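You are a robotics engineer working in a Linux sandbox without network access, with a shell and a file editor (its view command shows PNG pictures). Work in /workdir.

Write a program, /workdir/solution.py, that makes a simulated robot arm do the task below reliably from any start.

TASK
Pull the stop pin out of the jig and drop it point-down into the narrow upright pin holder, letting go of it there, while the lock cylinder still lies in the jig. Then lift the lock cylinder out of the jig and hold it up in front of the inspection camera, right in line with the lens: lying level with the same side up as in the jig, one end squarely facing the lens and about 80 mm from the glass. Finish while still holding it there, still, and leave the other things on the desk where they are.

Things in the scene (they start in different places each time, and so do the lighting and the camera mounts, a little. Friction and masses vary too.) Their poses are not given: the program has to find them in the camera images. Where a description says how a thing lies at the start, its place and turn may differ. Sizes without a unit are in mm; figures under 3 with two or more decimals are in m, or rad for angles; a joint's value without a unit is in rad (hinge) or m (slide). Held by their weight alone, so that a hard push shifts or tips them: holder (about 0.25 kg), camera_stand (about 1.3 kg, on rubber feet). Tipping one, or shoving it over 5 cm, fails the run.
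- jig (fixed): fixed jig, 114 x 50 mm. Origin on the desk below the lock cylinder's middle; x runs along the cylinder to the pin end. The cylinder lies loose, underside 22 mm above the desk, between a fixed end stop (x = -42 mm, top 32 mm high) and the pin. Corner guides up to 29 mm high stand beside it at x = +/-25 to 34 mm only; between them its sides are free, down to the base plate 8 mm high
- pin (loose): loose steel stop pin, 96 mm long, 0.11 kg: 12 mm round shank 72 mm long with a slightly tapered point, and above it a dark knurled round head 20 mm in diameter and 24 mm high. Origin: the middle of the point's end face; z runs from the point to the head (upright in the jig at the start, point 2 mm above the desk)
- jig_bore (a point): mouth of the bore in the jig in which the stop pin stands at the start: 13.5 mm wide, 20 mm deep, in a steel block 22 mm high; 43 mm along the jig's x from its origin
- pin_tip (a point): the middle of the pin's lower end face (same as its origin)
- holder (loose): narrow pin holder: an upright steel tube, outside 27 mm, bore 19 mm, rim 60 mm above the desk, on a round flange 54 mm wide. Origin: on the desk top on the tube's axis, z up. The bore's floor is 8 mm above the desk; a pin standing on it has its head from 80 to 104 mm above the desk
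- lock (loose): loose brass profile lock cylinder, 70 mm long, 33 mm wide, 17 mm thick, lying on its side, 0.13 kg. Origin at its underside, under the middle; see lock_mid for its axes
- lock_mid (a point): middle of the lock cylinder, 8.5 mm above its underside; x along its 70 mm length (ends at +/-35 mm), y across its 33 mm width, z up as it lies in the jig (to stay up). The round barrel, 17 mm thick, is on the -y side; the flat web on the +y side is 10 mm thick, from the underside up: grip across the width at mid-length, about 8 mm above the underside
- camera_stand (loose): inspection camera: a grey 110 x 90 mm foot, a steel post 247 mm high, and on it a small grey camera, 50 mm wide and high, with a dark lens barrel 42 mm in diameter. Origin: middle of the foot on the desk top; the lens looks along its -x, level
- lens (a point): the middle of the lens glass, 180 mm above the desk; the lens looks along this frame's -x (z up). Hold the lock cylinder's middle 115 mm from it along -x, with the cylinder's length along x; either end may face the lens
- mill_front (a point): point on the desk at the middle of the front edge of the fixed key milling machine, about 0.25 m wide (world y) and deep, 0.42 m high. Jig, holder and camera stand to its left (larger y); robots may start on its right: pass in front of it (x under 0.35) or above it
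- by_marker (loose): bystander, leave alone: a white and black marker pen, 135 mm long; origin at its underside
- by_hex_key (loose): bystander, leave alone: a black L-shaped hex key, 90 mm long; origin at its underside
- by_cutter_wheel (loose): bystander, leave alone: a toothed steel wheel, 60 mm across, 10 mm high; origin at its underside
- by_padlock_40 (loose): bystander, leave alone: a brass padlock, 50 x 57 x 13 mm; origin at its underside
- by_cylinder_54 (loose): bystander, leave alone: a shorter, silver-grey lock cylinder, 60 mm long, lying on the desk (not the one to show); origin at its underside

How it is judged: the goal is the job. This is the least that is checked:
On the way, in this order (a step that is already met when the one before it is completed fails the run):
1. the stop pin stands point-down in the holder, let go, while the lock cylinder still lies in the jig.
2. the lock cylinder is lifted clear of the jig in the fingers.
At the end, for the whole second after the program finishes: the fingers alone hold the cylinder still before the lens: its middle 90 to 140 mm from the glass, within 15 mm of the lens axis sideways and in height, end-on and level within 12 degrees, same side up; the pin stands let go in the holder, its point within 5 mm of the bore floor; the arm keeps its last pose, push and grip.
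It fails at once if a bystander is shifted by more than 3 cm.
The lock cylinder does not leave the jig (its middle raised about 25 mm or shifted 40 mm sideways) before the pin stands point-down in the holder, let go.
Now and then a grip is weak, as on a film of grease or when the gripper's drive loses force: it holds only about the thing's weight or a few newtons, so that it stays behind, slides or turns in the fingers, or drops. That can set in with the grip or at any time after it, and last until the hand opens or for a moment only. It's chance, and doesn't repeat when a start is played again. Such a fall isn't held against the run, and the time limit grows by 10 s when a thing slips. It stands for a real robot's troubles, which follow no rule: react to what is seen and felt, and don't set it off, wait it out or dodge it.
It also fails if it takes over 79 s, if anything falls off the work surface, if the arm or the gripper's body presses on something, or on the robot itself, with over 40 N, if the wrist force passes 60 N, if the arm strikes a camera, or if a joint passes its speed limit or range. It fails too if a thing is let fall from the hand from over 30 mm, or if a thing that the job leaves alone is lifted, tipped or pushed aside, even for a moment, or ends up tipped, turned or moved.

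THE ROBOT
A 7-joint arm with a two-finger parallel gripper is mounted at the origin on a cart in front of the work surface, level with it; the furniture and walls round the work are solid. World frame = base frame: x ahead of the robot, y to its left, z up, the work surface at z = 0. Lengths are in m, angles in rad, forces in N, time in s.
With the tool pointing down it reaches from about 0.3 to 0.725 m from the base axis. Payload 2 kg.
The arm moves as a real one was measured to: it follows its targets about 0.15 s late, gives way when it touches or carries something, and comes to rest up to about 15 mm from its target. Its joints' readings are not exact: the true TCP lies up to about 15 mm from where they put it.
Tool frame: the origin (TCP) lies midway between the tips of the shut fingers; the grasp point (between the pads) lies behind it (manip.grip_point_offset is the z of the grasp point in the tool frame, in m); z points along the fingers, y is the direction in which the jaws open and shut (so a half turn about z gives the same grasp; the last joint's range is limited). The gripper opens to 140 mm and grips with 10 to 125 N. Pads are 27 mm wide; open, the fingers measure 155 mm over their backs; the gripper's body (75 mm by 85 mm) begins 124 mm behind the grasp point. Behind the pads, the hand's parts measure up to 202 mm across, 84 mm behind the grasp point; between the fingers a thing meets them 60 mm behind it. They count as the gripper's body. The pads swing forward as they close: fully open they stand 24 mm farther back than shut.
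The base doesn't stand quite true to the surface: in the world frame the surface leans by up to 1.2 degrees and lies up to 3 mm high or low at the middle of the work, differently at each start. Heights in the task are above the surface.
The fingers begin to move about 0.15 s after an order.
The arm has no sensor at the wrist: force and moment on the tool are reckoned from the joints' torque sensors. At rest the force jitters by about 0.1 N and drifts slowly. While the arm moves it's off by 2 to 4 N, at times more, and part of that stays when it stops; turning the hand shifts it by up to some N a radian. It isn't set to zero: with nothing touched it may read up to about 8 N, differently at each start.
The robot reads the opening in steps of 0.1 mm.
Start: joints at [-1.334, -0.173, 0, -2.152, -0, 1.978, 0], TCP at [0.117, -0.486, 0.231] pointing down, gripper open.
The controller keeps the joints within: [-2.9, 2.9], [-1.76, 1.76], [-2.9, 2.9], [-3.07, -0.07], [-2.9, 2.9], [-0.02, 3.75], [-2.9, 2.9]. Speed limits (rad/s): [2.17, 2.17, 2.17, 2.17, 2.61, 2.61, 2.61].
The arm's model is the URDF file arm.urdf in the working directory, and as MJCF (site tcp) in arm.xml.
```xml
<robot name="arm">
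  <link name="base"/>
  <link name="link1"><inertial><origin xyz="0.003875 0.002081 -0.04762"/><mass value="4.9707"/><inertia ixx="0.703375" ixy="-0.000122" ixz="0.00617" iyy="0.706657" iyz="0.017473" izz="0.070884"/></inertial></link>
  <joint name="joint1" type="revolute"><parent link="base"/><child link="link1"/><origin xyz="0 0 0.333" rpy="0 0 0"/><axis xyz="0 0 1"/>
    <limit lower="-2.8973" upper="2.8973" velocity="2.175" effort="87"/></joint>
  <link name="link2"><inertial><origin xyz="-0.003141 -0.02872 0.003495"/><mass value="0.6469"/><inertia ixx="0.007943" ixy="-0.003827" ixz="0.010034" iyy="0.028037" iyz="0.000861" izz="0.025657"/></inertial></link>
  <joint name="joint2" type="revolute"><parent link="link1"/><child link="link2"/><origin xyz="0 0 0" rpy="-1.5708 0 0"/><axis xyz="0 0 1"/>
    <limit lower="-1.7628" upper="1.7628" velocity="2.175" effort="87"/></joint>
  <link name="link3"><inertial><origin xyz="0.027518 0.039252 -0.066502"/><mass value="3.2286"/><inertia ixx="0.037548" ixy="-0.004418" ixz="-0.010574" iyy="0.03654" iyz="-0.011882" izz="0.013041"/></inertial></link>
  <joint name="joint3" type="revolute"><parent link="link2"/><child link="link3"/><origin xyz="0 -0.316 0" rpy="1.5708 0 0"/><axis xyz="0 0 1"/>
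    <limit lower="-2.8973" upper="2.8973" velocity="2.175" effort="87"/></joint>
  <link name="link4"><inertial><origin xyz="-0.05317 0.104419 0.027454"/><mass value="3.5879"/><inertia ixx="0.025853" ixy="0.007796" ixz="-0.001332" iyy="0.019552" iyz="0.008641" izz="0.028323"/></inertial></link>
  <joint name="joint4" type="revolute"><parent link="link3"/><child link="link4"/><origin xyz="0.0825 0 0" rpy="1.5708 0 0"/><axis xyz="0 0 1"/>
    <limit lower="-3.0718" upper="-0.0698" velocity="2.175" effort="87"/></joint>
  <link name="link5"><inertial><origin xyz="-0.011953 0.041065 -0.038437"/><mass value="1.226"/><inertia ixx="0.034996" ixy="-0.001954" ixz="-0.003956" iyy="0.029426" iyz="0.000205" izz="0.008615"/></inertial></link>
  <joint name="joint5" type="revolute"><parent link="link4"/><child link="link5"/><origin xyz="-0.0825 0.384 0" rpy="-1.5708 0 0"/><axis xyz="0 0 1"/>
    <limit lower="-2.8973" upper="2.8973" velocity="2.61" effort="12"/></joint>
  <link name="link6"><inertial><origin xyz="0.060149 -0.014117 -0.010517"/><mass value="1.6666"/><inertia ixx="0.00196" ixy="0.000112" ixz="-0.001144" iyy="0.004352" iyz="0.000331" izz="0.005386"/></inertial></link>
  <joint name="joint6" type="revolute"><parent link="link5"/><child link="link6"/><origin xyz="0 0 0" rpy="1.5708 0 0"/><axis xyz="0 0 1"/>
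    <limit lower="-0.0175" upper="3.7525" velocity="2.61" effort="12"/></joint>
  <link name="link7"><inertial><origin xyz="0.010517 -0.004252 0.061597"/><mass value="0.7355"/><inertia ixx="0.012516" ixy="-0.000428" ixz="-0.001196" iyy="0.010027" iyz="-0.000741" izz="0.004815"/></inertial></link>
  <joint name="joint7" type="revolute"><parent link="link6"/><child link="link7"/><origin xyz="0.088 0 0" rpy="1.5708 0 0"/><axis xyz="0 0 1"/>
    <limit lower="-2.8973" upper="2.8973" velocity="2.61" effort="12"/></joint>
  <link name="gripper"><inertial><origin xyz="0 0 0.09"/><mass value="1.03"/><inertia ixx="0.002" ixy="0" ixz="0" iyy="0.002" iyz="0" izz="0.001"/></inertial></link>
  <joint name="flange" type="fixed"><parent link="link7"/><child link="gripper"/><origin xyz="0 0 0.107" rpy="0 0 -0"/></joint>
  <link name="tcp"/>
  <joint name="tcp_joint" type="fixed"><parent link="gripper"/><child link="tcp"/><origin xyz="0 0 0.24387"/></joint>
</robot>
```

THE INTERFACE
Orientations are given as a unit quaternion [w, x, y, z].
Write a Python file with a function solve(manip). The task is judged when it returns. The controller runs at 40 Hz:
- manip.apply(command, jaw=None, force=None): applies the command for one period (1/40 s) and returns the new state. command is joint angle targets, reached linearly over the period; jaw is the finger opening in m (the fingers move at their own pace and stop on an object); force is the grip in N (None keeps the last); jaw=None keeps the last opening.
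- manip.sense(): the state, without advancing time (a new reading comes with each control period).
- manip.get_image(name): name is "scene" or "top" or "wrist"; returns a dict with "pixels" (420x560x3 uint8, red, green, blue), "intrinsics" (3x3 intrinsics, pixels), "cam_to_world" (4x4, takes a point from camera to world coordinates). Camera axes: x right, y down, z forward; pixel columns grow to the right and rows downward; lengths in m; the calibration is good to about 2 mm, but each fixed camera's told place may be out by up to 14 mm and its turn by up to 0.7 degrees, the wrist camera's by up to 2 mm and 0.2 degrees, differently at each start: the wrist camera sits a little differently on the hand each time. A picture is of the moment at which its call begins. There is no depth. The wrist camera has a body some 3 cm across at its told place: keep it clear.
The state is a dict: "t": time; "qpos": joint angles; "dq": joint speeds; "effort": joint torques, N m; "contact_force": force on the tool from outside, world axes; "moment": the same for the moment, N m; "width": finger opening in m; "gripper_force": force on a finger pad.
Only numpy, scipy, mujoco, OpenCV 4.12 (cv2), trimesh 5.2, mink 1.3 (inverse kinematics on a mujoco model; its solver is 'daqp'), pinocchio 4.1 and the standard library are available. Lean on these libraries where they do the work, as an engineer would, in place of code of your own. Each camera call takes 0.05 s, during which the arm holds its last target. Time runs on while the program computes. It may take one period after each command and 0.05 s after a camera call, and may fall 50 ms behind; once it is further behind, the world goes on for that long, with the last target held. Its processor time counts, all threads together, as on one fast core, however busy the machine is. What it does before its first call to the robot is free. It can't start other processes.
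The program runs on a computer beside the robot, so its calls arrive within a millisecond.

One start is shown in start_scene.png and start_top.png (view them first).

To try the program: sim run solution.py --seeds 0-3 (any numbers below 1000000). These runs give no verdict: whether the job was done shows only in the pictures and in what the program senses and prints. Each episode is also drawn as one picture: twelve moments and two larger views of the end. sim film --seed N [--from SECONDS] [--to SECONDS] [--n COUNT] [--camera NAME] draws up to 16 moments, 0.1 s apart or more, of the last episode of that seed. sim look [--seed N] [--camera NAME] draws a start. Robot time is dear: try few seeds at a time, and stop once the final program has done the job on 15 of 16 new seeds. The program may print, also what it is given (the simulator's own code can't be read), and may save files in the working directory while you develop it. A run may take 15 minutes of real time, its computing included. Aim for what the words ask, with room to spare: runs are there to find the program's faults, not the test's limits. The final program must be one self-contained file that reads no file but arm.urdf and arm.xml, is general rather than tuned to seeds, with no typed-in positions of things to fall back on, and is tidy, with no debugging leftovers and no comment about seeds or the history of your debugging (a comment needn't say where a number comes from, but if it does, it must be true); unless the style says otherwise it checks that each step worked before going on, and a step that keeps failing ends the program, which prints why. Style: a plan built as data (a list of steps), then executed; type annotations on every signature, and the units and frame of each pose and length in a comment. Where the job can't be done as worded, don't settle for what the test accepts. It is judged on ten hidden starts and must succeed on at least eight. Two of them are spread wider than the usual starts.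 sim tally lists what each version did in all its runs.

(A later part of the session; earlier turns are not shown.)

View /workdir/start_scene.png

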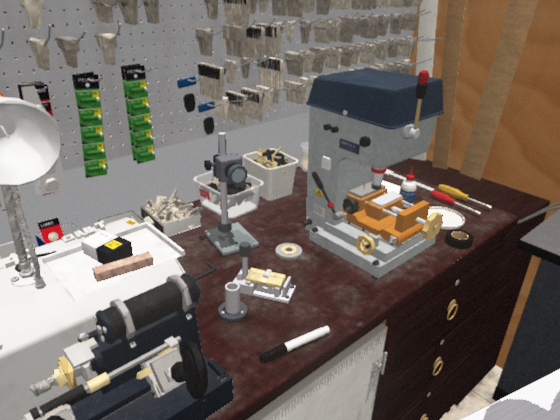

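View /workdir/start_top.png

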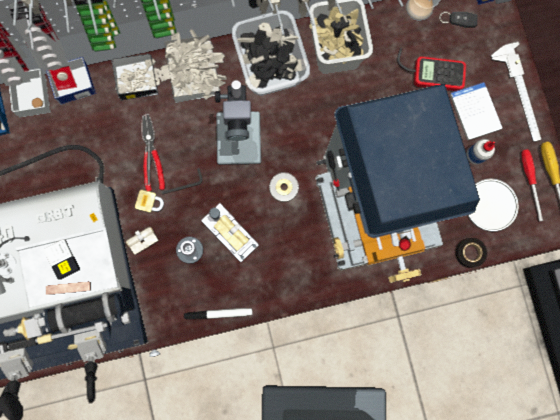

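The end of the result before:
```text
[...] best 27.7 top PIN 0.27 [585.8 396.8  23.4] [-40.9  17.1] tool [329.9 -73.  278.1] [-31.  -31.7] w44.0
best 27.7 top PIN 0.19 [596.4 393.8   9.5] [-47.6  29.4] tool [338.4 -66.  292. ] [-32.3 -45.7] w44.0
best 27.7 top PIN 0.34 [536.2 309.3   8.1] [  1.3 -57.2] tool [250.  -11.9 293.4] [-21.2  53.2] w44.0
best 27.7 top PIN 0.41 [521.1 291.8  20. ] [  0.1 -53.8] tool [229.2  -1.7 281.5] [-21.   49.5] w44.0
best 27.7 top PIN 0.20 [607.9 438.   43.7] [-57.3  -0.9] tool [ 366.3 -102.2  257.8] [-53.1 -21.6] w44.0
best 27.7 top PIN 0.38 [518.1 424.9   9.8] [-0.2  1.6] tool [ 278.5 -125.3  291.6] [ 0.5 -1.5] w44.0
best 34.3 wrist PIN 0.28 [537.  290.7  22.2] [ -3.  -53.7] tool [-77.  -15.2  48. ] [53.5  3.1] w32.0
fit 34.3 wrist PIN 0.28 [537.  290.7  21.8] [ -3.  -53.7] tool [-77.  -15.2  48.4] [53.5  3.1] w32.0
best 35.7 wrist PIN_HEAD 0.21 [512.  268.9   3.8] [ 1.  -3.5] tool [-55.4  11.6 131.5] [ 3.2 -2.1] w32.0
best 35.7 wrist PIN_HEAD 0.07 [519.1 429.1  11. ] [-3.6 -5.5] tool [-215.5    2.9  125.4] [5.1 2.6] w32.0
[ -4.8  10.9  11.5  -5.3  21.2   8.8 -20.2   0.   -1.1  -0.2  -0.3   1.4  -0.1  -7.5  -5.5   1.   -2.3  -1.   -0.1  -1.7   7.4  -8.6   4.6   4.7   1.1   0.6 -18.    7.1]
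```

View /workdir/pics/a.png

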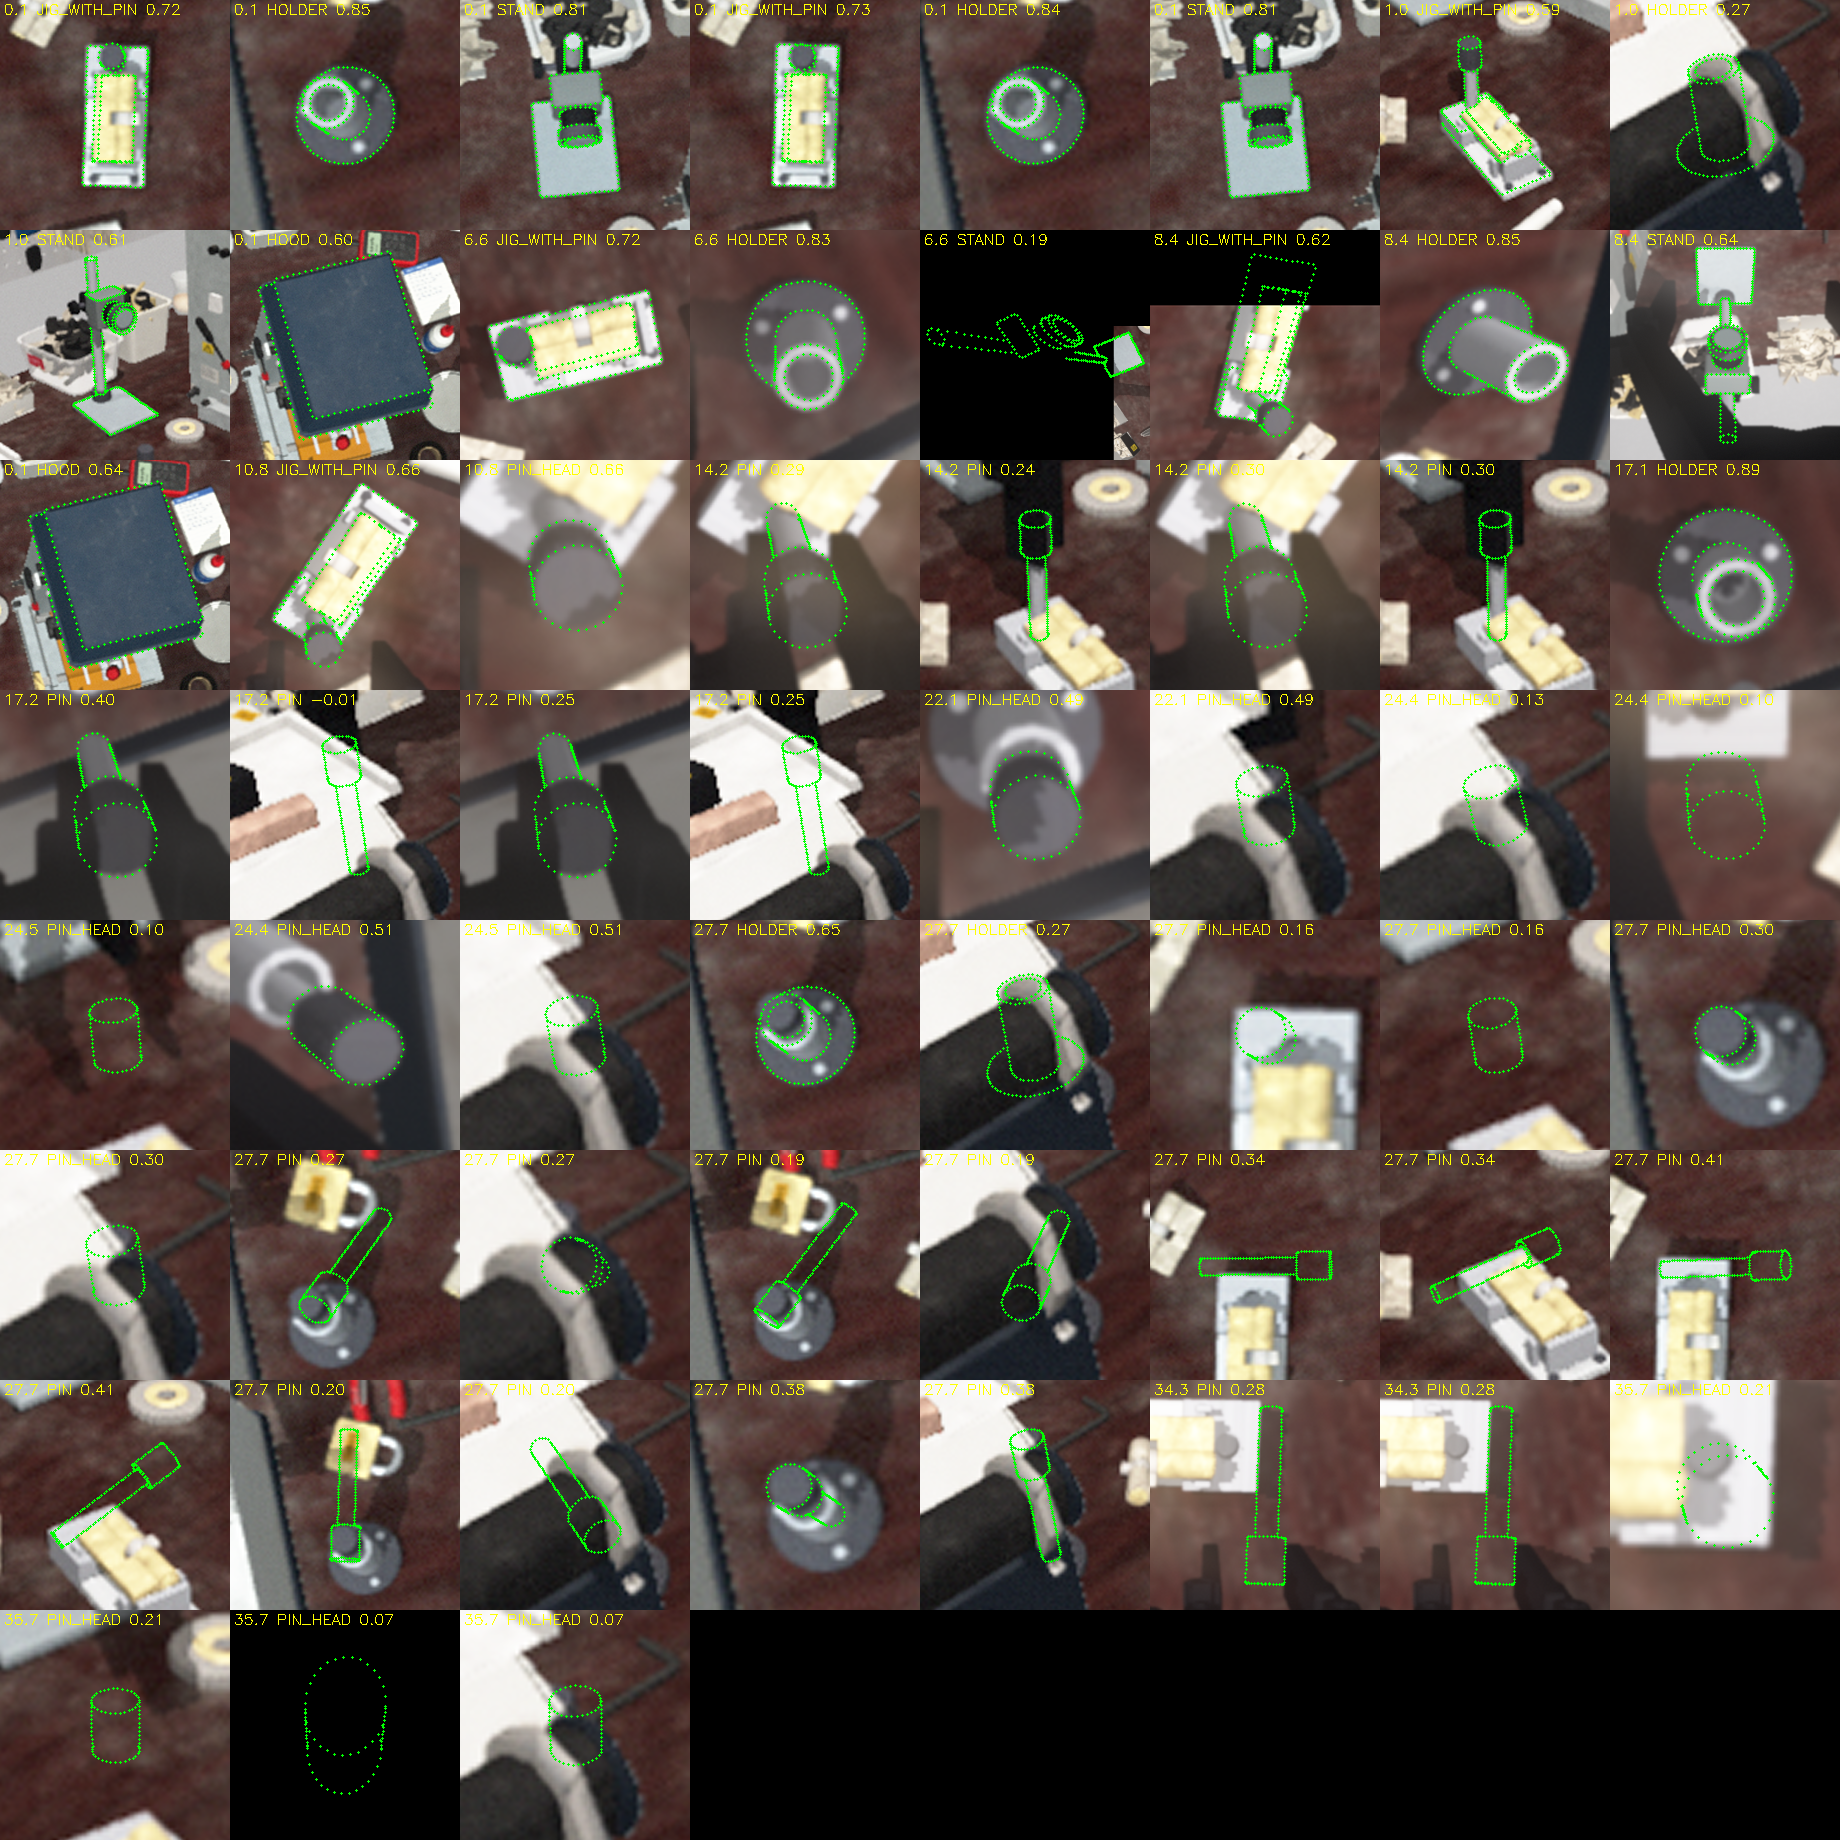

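```bash
cd /workdir && cat > dev/t16.py <<'EOF'
import sys,pickle;sys.path[:0]=['.','dev']
from solution import *
np.set_printoptions(precision=3,suppress=True)
B=eval(sys.argv[1]);I=[]
for sd in(106,1,13):
    L=pickle.load(open('data/r%d.pkl'%sd,'rb'));E=Estimate(Kinematics());E.state=L['state'];row=[]
    for n in('scene','top'):
        im=[i for i in L['ims'] if i['name']==n][0];v=View(im,E.camera(n,im['cam_to_world'],0));print(sd,n,(np.linalg.inv(L['mill'])@v.camera)[:3,3])
        p=cv2.resize(im['pixels'][...,::-1],None,fx=2,fy=2)
        for b in B:
            c=np.array(list(itertools.product(*zip(*b))))/1000;q=np.int32(v.project(carry(L['mill'],c))*2)
            for i in range(8):
                for k in(1,2,4): cv2.line(p,tuple(map(int,q[i])),tuple(map(int,q[i^k])),(0,255,0))
        row.append(p[340:840,:600])
    I.append(np.vstack(row))
cv2.imwrite('pics/a.png',np.hstack(I))
EOF
python dev/t16.py "[((-110,528,0),(100,800,230)),((-205,528,0),(-110,800,170))]"
```

View /workdir/pics/a.png

```text
106 scene [-0.551  0.8    0.584]
106 top [-0.206  0.276  1.418]
1 scene [-0.546  0.806  0.563]
1 top [-0.163  0.288  1.425]
13 scene [-0.552  0.81   0.56 ]
13 top [-0.167  0.274  1.43 ]
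```

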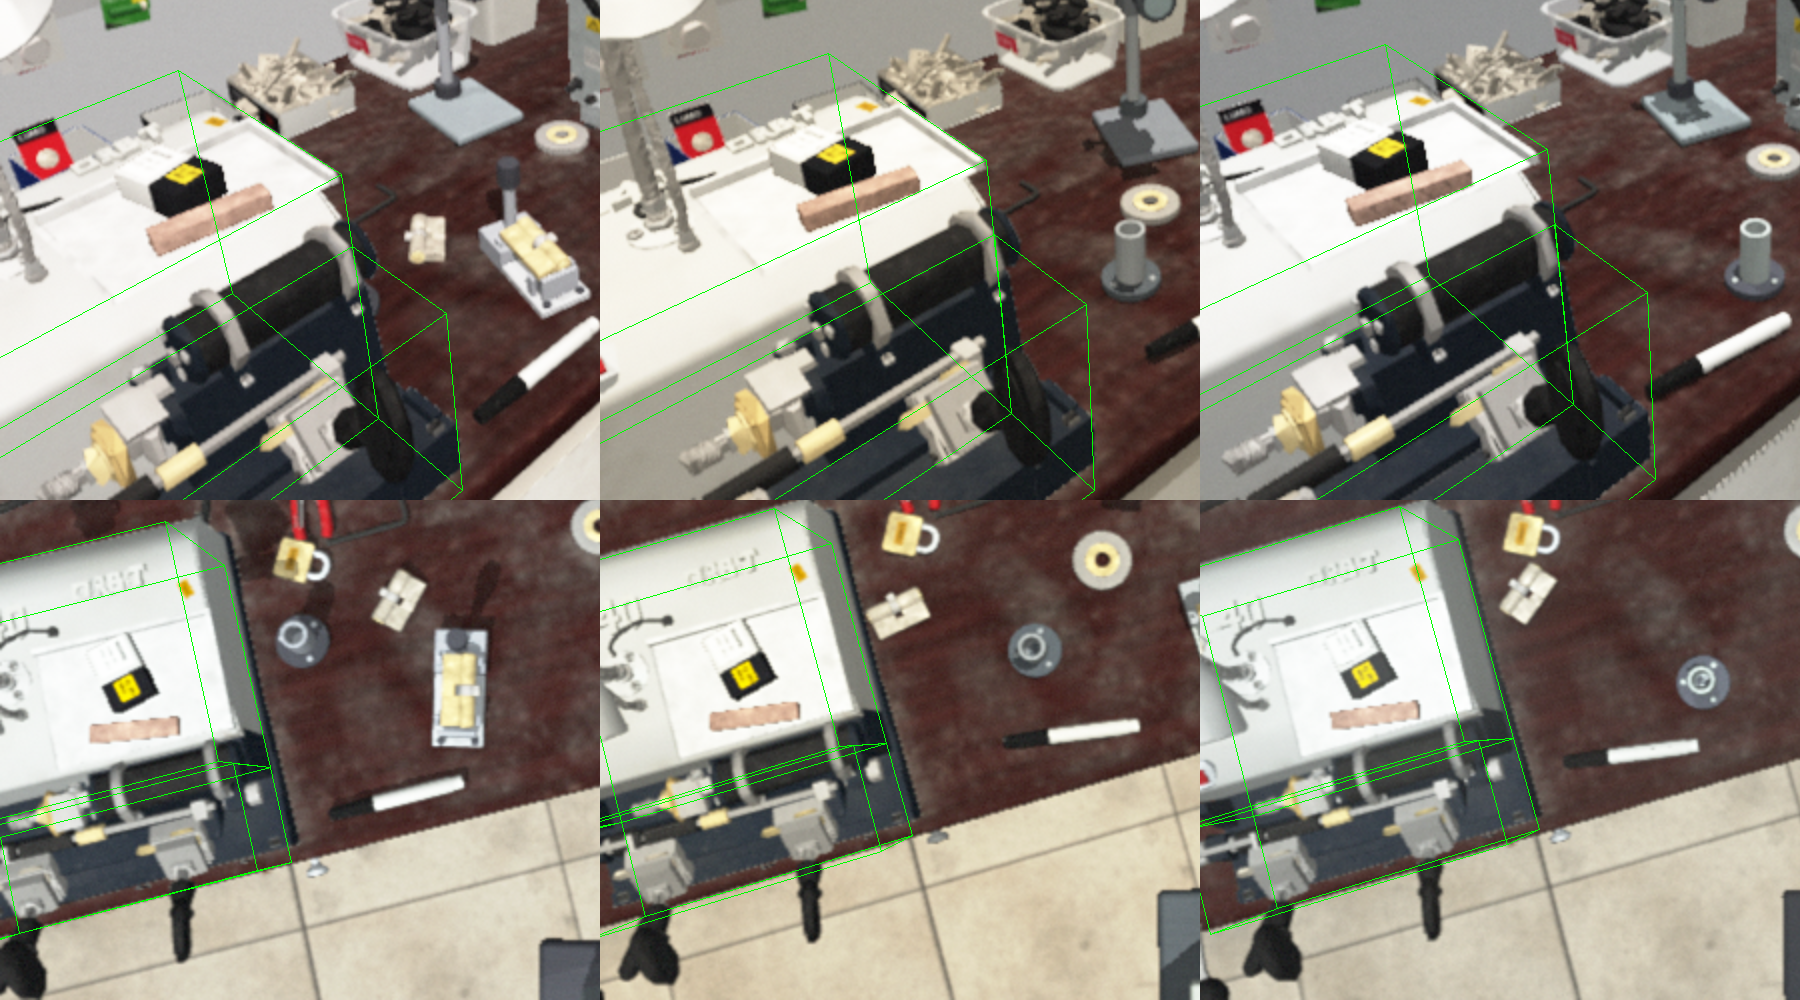

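```bash
cd /workdir && cat > dev/t17.py <<'EOF'
import sys,pickle;sys.path[:0]=['.','dev']
from solution import *
from scipy.optimize import least_squares
np.set_printoptions(precision=0,suppress=True)
L=pickle.load(open('data/r106.pkl','rb'));E=Estimate(Kinematics());E.state=L['state'];V=[]
for n in('scene','top'):
    im=[i for i in L['ims'] if i['name']==n][0];V.append(View(im,E.camera(n,im['cam_to_world'],0)))
print('holder',(np.linalg.inv(L['mill'])@E.thing('holder'))[:3,3]*1e3)
for n,a,b in(('tray front',(341,181),(238,727)),('tray back',(255,118),(205,612)),('sticker',(215,121),(186,588)),('black box',(190,172),(130,683)),('motor end',(358,226),(250,735)),('base corner',(462,420),(295,840)),('bolt',(357,309),(253,796))):
    P=[np.array(a)/2+(0,170),np.array(b)/2+(0,170-250)]
    r=least_squares(lambda p:np.concatenate([v.project(carry(L['mill'],p))-q for v,q in zip(V,P)]),(0,.5,.1));print(n,r.x*1e3,r.fun)
I=[cv2.resize(i['pixels'][...,::-1],None,fx=1.5,fy=1.5) for i in L['ims'] if 17<i['s']['t']<23][-4:]
cv2.imwrite('pics/a.png',np.vstack([np.hstack(I[:2]),np.hstack(I[2:])]))
EOF
python dev/t17.py
```

View /workdir/pics/a.png

```text
holder [  6. 469.   0.]
tray front [-83. 512. 203.] [ 0.  0. -0. -0.]
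tray back [ 18. 515. 214.] [-0. -0.  0.  0.]
sticker [ 46. 530. 207.] [ 1.  0. -1. -1.]
black box [-26. 588. 224.] [ 1.  0. -1. -0.]
motor end [-90. 509. 166.] [-0. -0.  0.  0.]
base corner [-187.  511.   45.] [-1. -0.  1.  1.]
bolt [-130.  536.  131.] [ 6.  1. -7. -4.]
```

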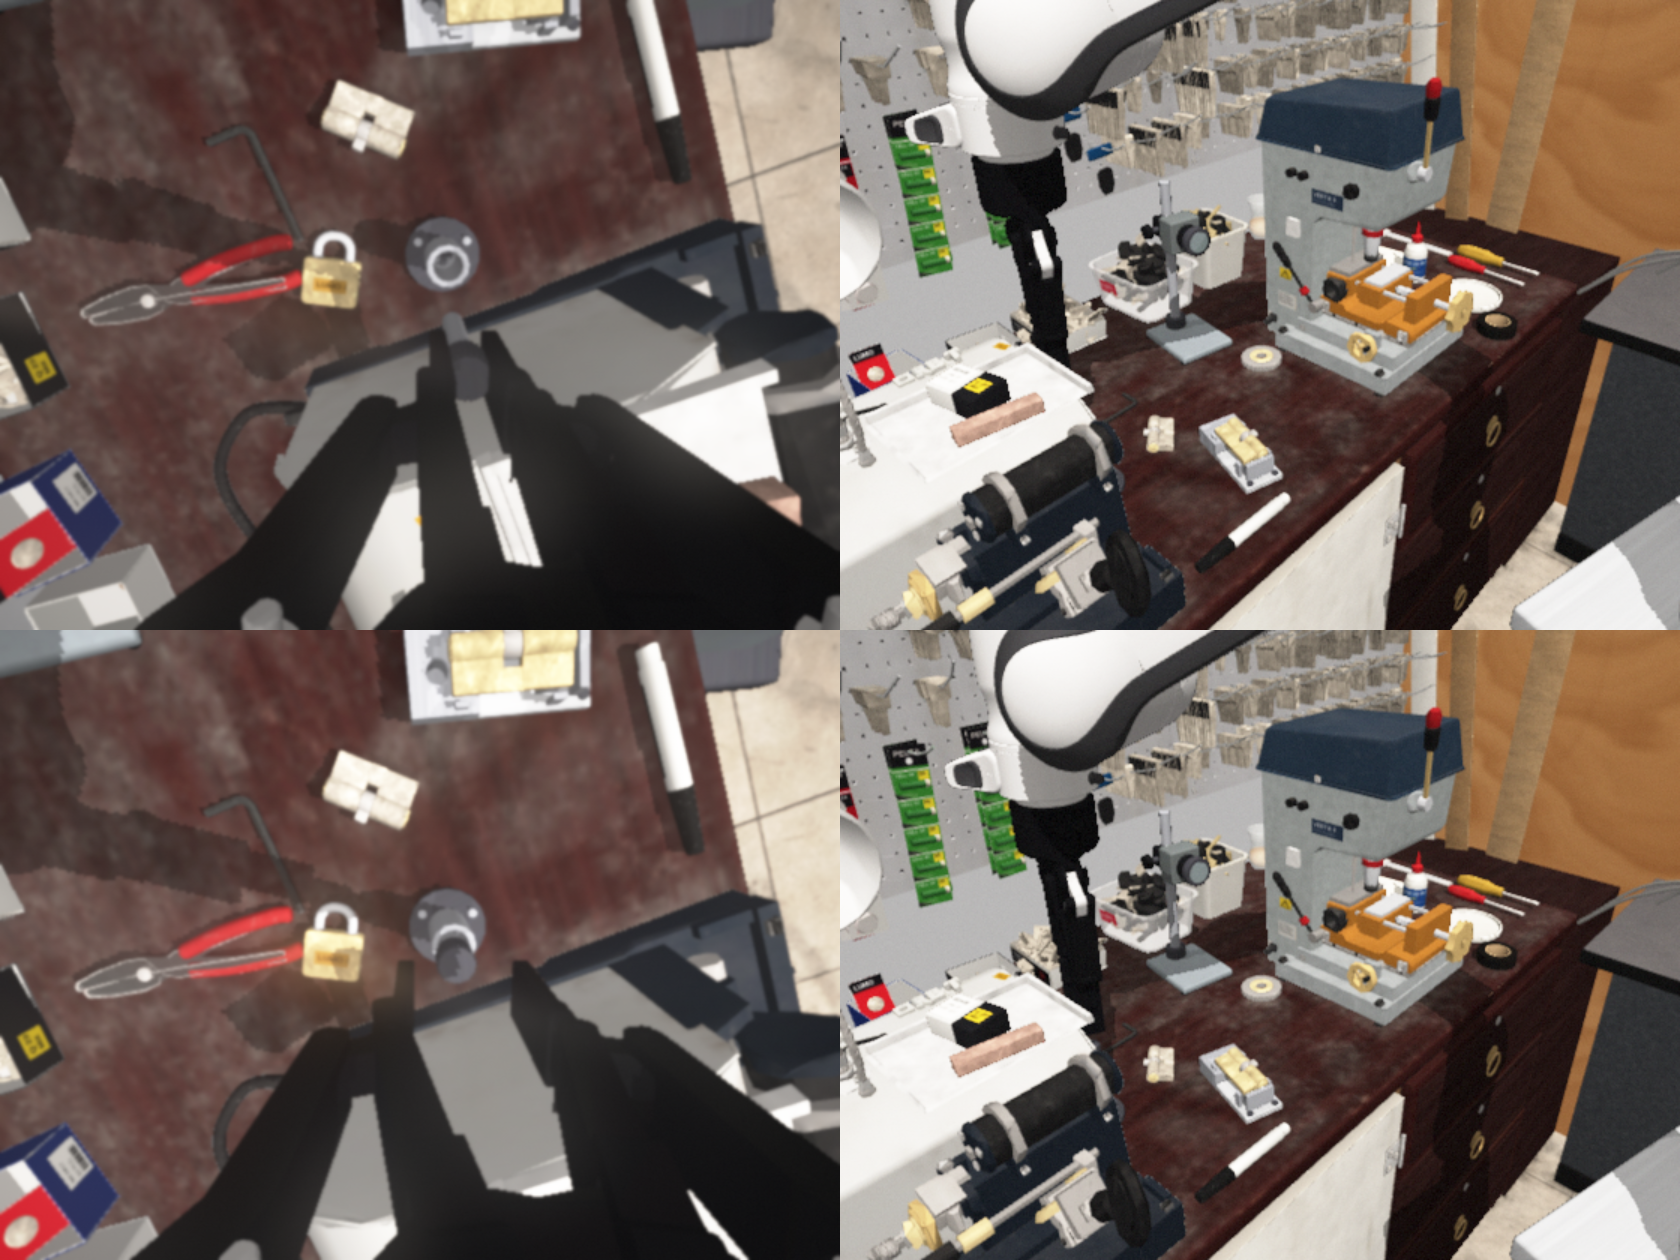

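```bash
cd /workdir && cat > dev/fix2.py <<'EOF'
s = open('solution.py').read()
def rep(a, b):
    global s
    assert s.count(a) == 1, (s.count(a), a)
    s = s.replace(a, b)
rep('''Box((-96, -80, 305), (96, 80, 365))]
''', '''Box((-96, -80, 305), (96, 80, 365))]
# Also in the mill's frame: base, body and carriage of the fixed machine on the work area's other side.
FAR_MACHINE_PARTS = [Box((-205, 508, 0), (125, 900, 45)), Box((-110, 508, 0), (125, 900, 225)),
                     Box((-260, 565, 0), (125, 900, 170))]
''')
rep('"mill": HOOD_PARTS + [', '"mill": HOOD_PARTS + FAR_MACHINE_PARTS + [')
rep('''        Box((-205, 512, 0), (125, 900, 30)),  # the machine on the work area's other side: base
        Box((-205, 528, 0), (125, 900, 170)),  # and body
''', '')
rep('''        self.free = np.ones(self.colours.shape[:2], np.uint8)
        for corners in blockers:
            cv2.fillConvexPoly(self.free, cv2.convexHull(np.int32(np.round(self.project(corners)))), 0)
        self.free = cv2.erode(self.free | (self.colours[..., 0] > self.BLACK), np.ones((5, 5), np.uint8))
        self._maps: dict[bool, Array] = {}
''', '''        self.free = np.ones(self.colours.shape[:2], np.uint8)
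        self._maps: dict[bool, Array] = {}
        for corners in blockers:
            self.blot_out(corners)
        self.free = cv2.erode(self.free | (self.colours[..., 0] > self.BLACK), np.ones((5, 5), np.uint8))

    def blot_out(self, corners: Array) -> None:
        """From now on ignore the part of the picture that a body with these corners (m, world frame) covers."""
        cv2.fillConvexPoly(self.free, cv2.convexHull(np.int32(np.round(self.project(corners)))), 0)
        self._maps.clear()
''')
rep('''        camera = self.estimate.camera(name, image["cam_to_world"], readings)
        return Shot(name, image, readings, View(image, camera, blockers))
''', '''        view = View(image, self.estimate.camera(name, image["cam_to_world"], readings), blockers)
        if name == "scene":  # it looks over the far machine, which hides the near edge of the work area
            for box in FAR_MACHINE_PARTS:
                view.blot_out(carry(self.mill, np.array(list(itertools.product(*zip(*box)))) / 1000))
        return Shot(name, image, readings, view)
''')
rep('''    def find_mill(self, guesses: Iterable[Pose]) -> None:
        """Locate the mill, near one of the guesses (world frame), in the first top picture."""
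        top = self.first_top
''', '''    def find_mill(self, guesses: Sequence[Pose] = ()) -> None:
        """Locate the mill in the first top picture, near one of the guesses (world frame) or else its last place."""
        guesses = guesses or [self.estimate.desk() @ pose((*self.mill[:2, 3], 0), heading(self.mill[:3, 0]))]
        top = self.first_top
''')
rep('''        self.sight_all(self.shoot("scene"), 30)
        self.find_mill(grid((0.5, 0.7), (-0.1, 0.1), 0.1, 0.6))
''', '''        self.find_mill(grid((0.5, 0.7), (-0.1, 0.1), 0.1, 0.6))
        self.sight_all(self.shoot("scene"), 30)
        self.find_mill()
''')
rep('''        self.find_mill([self.estimate.desk() @ pose((*self.mill[:2, 3], 0), heading(self.mill[:3, 0]))])
''', '''        self.find_mill()
''')
rep('"""Whether every view shows the head of such a pin;', '"""Whether two views show the head of such a pin;')
rep("return all(view.is_dark_grey(core) and view.slide(PIN_HEAD, at, 1).score > GLIMPSED for view in views)",
    "return sum(view.is_dark_grey(core) and view.slide(PIN_HEAD, at, 1).score > GLIMPSED for view in views) >= 2")
open('solution.py', 'w').write(s)
EOF
python dev/fix2.py; cat > dev/t18.py <<'EOF'
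# single-view statistics of the pin-in-holder check on recorded pictures
import sys,pickle,glob,re;sys.path[:0]=['.','dev']
from solution import *
from multiprocessing import Pool
def go(f):
    L=pickle.load(open(f,'rb'));R=[]
    if 'out' not in L or 'mill' not in L or not L['fits'] or len(L['fits'][0])<9: return R
    T=lambda n:min([float(o.split()[0]) for o in L['out'] if o.endswith('s  '+n)],default=1e9)
    t0,t1=T('insert pin'),T('find lock')
    if '106' in f: t1=22.2
    E=Estimate(Kinematics());done=set()
    for k,n,C,P,sc,tool,x,tag,held in L['fits']:
        im=L['ims'][k];t=im['s']['t']
        if k in done or t0<t<t1-.4: continue
        done.add(k);E.state=x if t>9 else L['state']
        v=View(im,E.camera(im['name'],im['cam_to_world'],np.array(im['s']['qpos'])),hand_blockers(tool,im['s']['width']) if t>2 else ())
        if im['name']=='scene':
            for box in FAR_MACHINE_PARTS: v.blot_out(carry(L['mill'],np.array(list(itertools.product(*zip(*box))))/1000))
        up=E.thing('holder')@PIN_IN_HOLDER;at=standing_pin([v],up,.1).pose;core=carry(at,(PIN_HEAD.points+STOP_PIN.handle)/2)
        _,a,b=v.support(PIN_HEAD,up);d=unit(v.camera[:3,3]-carry(up,(0,0,.09)))
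        R.append((f[5:-4],t,im['name'],t>t0,a/b,v.is_dark_grey(core),v.slide(PIN_HEAD,at,1).score,np.degrees(np.arccos(d[2]))))
    return R
R=sum(Pool(4).map(go,sorted(glob.glob('data/r[0-9]*.pkl'))),[])
for c in('wrist','scene','top'):
  for tr in(0,1):
    A=[r for r in R if r[2]==c and r[3]==tr];V=[r for r in A if r[4]>.8]
    print(c,'pin there' if tr else 'empty',len(A),'visible',len(V),'yes',sum(r[5] and r[6]>GLIMPSED for r in A),np.round(np.percentile([r[6] for r in V],[0,10,50,90,100]),2))
    print('    wrong:',['%s %.0fs %d %.2f %.0fdeg'%(r[0],r[1],r[5],r[6],r[7]) for r in V if (r[5] and r[6]>GLIMPSED)!=tr][:40])
EOF
OMP_NUM_THREADS=1 python dev/t18.py
```

```text
wrist empty 193 visible 136 yes 88 [0.06 0.14 0.7  0.82 0.87]
    wrong: ['r0 7s 1 0.81 15deg', 'r0 10s 1 0.78 24deg', 'r0 10s 1 0.77 25deg', 'r0 45s 1 0.60 11deg', 'r0 45s 1 0.61 11deg', 'r1 6s 1 0.63 20deg', 'r1 10s 1 0.65 22deg', 'r1 10s 1 0.65 22deg', 'r1 19s 1 0.78 10deg', 'r1 20s 1 0.79 10deg', 'r10 7s 1 0.68 15deg', 'r10 17s 1 0.69 11deg', 'r10 17s 1 0.64 11deg', 'r106 7s 1 0.81 21deg', 'r106 17s 1 0.84 12deg', 'r106 17s 1 0.84 12deg', 'r11 6s 1 0.81 20deg', 'r11 19s 1 0.76 10deg', 'r11 19s 1 0.77 11deg', 'r13 6s 1 0.73 18deg', 'r13 8s 1 0.65 18deg', 'r13 17s 1 0.57 11deg', 'r13 17s 1 0.55 11deg', 'r14 6s 1 0.86 14deg', 'r14 9s 1 0.87 13deg', 'r14 18s 1 0.85 11deg', 'r14 18s 1 0.85 11deg', 'r15 7s 1 0.78 25deg', 'r16 7s 1 0.70 18deg', 'r16 18s 1 0.73 13deg', 'r17 6s 1 0.75 16deg', 'r17 9s 1 0.53 6deg', 'r17 18s 1 0.78 11deg', 'r19 7s 1 0.87 4deg', 'r19 9s 1 0.68 17deg', 'r19 23s 1 0.77 11deg', 'r19 23s 1 0.77 12deg', 'r2 7s 1 0.80 21deg', 'r2 20s 1 0.74 11deg', 'r2 20s 1 0.73 11deg']
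wrist pin there 152 visible 83 yes 94 [0.21 0.54 0.71 0.77 0.81]
    wrong: ['r6 24s 0 0.32 33deg', 'r6 27s 0 0.21 37deg']
scene empty 110 visible 107 yes 0 [0.08 0.11 0.17 0.28 0.43]
    wrong: []
scene pin there 135 visible 130 yes 126 [0.11 0.48 0.64 0.74 0.76]
    wrong: ['r6 21s 0 0.15 51deg', 'r6 27s 0 0.13 51deg', 'r6 30s 0 0.11 51deg', 'r6 31s 0 0.15 51deg']
top empty 29 visible 29 yes 14 [0.66 0.69 0.77 0.81 0.82]
    wrong: ['r0 0s 1 0.80 9deg', 'r1 0s 1 0.81 5deg', 'r10 0s 1 0.70 7deg', 'r106 0s 1 0.80 13deg', 'r11 0s 1 0.79 7deg', 'r13 0s 1 0.80 4deg', 'r14 0s 1 0.82 7deg', 'r2 0s 1 0.80 9deg', 'r20 0s 1 0.82 6deg', 'r21 0s 1 0.69 8deg', 'r23 0s 1 0.81 8deg', 'r25 0s 1 0.77 7deg', 'r9 0s 1 0.77 6deg', 'r9 21s 1 0.75 6deg']
top pin there 19 visible 19 yes 19 [0.46 0.48 0.53 0.62 0.67]
    wrong: []
```

```bash
cd /workdir && cat >> dev/t18.py <<'EOF'
print('oblique wrist')
for tr in(0,1):
    print(tr,['%s %.0fs v%.1f %d %.2f %.0f'%(r[0],r[1],r[4],r[5],r[6],r[7]) for r in sorted(R,key=lambda r:r[7]) if r[2]=='wrist' and r[3]==tr and r[7]>25 and (r[4]>.3 or r[6]>.25)])
EOF
OMP_NUM_THREADS=1 python dev/t18.py | tail -3; python - <<'EOF'
import pickle,sys;sys.path[:0]=['/workdir']
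from solution import *
L=pickle.load(open('/workdir/data/r106.pkl','rb'));im=[i for i in L['ims'] if i['name']=='wrist'][0];print(im['intrinsics'],np.round(np.linalg.inv(Kinematics().tool(np.array(im['s']['qpos'])))@im['cam_to_world'],3))
EOF
```

```text
oblique wrist
0 ['r9 8s v1.0 1 0.24 26', 'r9 26s v1.0 1 0.47 26', 'r21 9s v1.0 1 0.23 27', 'r4 25s v0.5 1 0.42 27', 'r25 9s v1.0 0 0.28 27', 'r7 19s v1.0 1 0.28 29', 'r17 27s v1.0 0 0.25 30', 'r4 28s v1.0 0 0.36 30', 'r4 29s v1.0 0 0.38 30', 'r3 20s v1.0 0 0.30 30', 'r8 15s v1.0 0 0.31 31', 'r7 9s v1.0 0 0.25 31', 'r7 9s v1.0 0 0.25 31', 'r3 13s v1.0 0 0.28 31', 'r3 21s v1.0 0 0.23 31', 'r8 16s v1.0 0 0.22 32', 'r8 11s v1.0 0 0.13 32', 'r14 12s v1.0 1 0.17 33', 'r10 9s v1.0 0 0.10 33', 'r6 12s v1.0 0 0.21 34', 'r17 30s v1.0 0 0.18 35', 'r22 8s v1.0 0 0.20 35', 'r10 11s v1.0 0 0.11 35', 'r23 8s v0.9 0 0.24 35', 'r20 12s v1.0 0 0.12 35', 'r23 11s v1.0 0 0.22 36', 'r3 16s v1.0 0 0.25 36', 'r25 11s v1.0 0 0.22 36', 'r15 8s v1.0 0 0.23 36', 'r3 24s v1.0 0 0.22 36', 'r4 11s v1.0 0 0.19 37', 'r16 11s v1.0 0 0.12 37', 'r17 12s v1.0 0 0.18 37', 'r8 20s v0.9 0 0.28 37', 'r14 15s v1.0 0 0.08 37', 'r6 16s v1.0 0 0.10 39', 'r10 14s v0.6 0 0.05 40', 'r20 15s v0.7 1 0.12 40', 'r23 14s v0.9 0 0.28 41', 'r25 14s v0.9 0 0.15 41', 'r13 11s v1.0 0 0.09 41', 'r106 8s v0.9 0 0.11 41', 'r16 15s v0.4 0 0.28 42', 'r7 11s v1.0 0 0.08 42', 'r1 13s v1.0 0 0.06 44', 'r22 10s v0.6 1 0.06 44', 'r13 14s v0.9 0 0.06 46', 'r7 15s v0.7 0 0.09 47', 'r1 16s v0.4 0 0.09 49', 'r16 47s v1.0 0 0.12 52', 'r16 47s v1.0 0 0.12 52', 'r9 45s v1.0 1 0.17 60', 'r9 45s v1.0 1 0.17 60', 'r17 35s v1.0 0 0.26 62', 'r17 35s v1.0 0 0.23 62']
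1 ['r19 37s v1.0 1 0.54 26', 'r19 38s v1.0 1 0.54 26', 'r3 42s v1.0 1 0.81 26', 'r3 42s v1.0 1 0.81 26', 'r23 24s v1.0 1 0.67 27', 'r16 65s v0.2 1 0.26 27', 'r16 65s v0.2 1 0.26 27', 'r21 32s v1.0 1 0.71 29', 'r9 62s v1.0 1 0.75 29', 'r9 63s v1.0 1 0.75 29', 'r23 27s v1.0 1 0.64 31', 'r20 26s v1.0 1 0.64 31', 'r6 24s v1.0 0 0.32 33', 'r25 32s v1.0 1 0.75 33', 'r25 30s v1.0 1 0.75 33', 'r25 31s v1.0 1 0.74 33', 'r8 30s v1.0 1 0.70 33', 'r14 25s v0.9 1 0.38 33', 'r19 30s v1.0 1 0.74 33', 'r23 32s v1.0 1 0.75 34', 'r22 29s v1.0 1 0.77 34', 'r11 33s v1.0 1 0.77 34', 'r20 29s v0.9 1 0.54 35', 'r17 46s v1.0 1 0.71 35', 'r8 37s v1.0 1 0.74 36', 'r25 49s v0.9 1 0.53 37', 'r25 54s v0.9 1 0.49 37', 'r6 27s v1.0 0 0.21 37', 'r8 54s v0.7 1 0.66 37', 'r8 55s v0.7 1 0.66 37', 'r8 33s v0.8 1 0.56 37', 'r14 28s v0.4 1 0.33 38', 'r22 44s v1.0 1 0.73 38', 'r22 45s v1.0 1 0.73 38', 'r106 24s v1.0 1 0.71 38', 'r8 36s v0.5 1 0.48 38', 'r19 34s v1.0 1 0.71 38', 'r8 47s v0.4 1 0.32 39', 'r15 31s v1.0 1 0.69 40', 'r15 31s v1.0 1 0.69 40', 'r17 49s v0.5 1 0.26 40', 'r16 59s v0.5 1 0.50 40', 'r25 25s v0.8 1 0.55 40', 'r10 63s v1.0 1 0.77 41', 'r10 63s v1.0 1 0.77 41', 'r10 57s v1.0 1 0.71 41', 'r10 60s v1.0 1 0.57 46', 'r16 52s v1.0 1 0.74 62', 'r9 50s v1.0 1 0.51 71', 'r17 40s v1.0 1 0.68 72']
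[[341.0063034    0.         276.57531396]
 [  0.         341.0063034  204.55306673]
 [  0.           0.           1.        ]] [[ 0.001  0.974  0.226 -0.075]
 [-1.     0.001  0.     0.021]
 [-0.    -0.226  0.974 -0.226]
 [ 0.     0.     0.     1.   ]]
```

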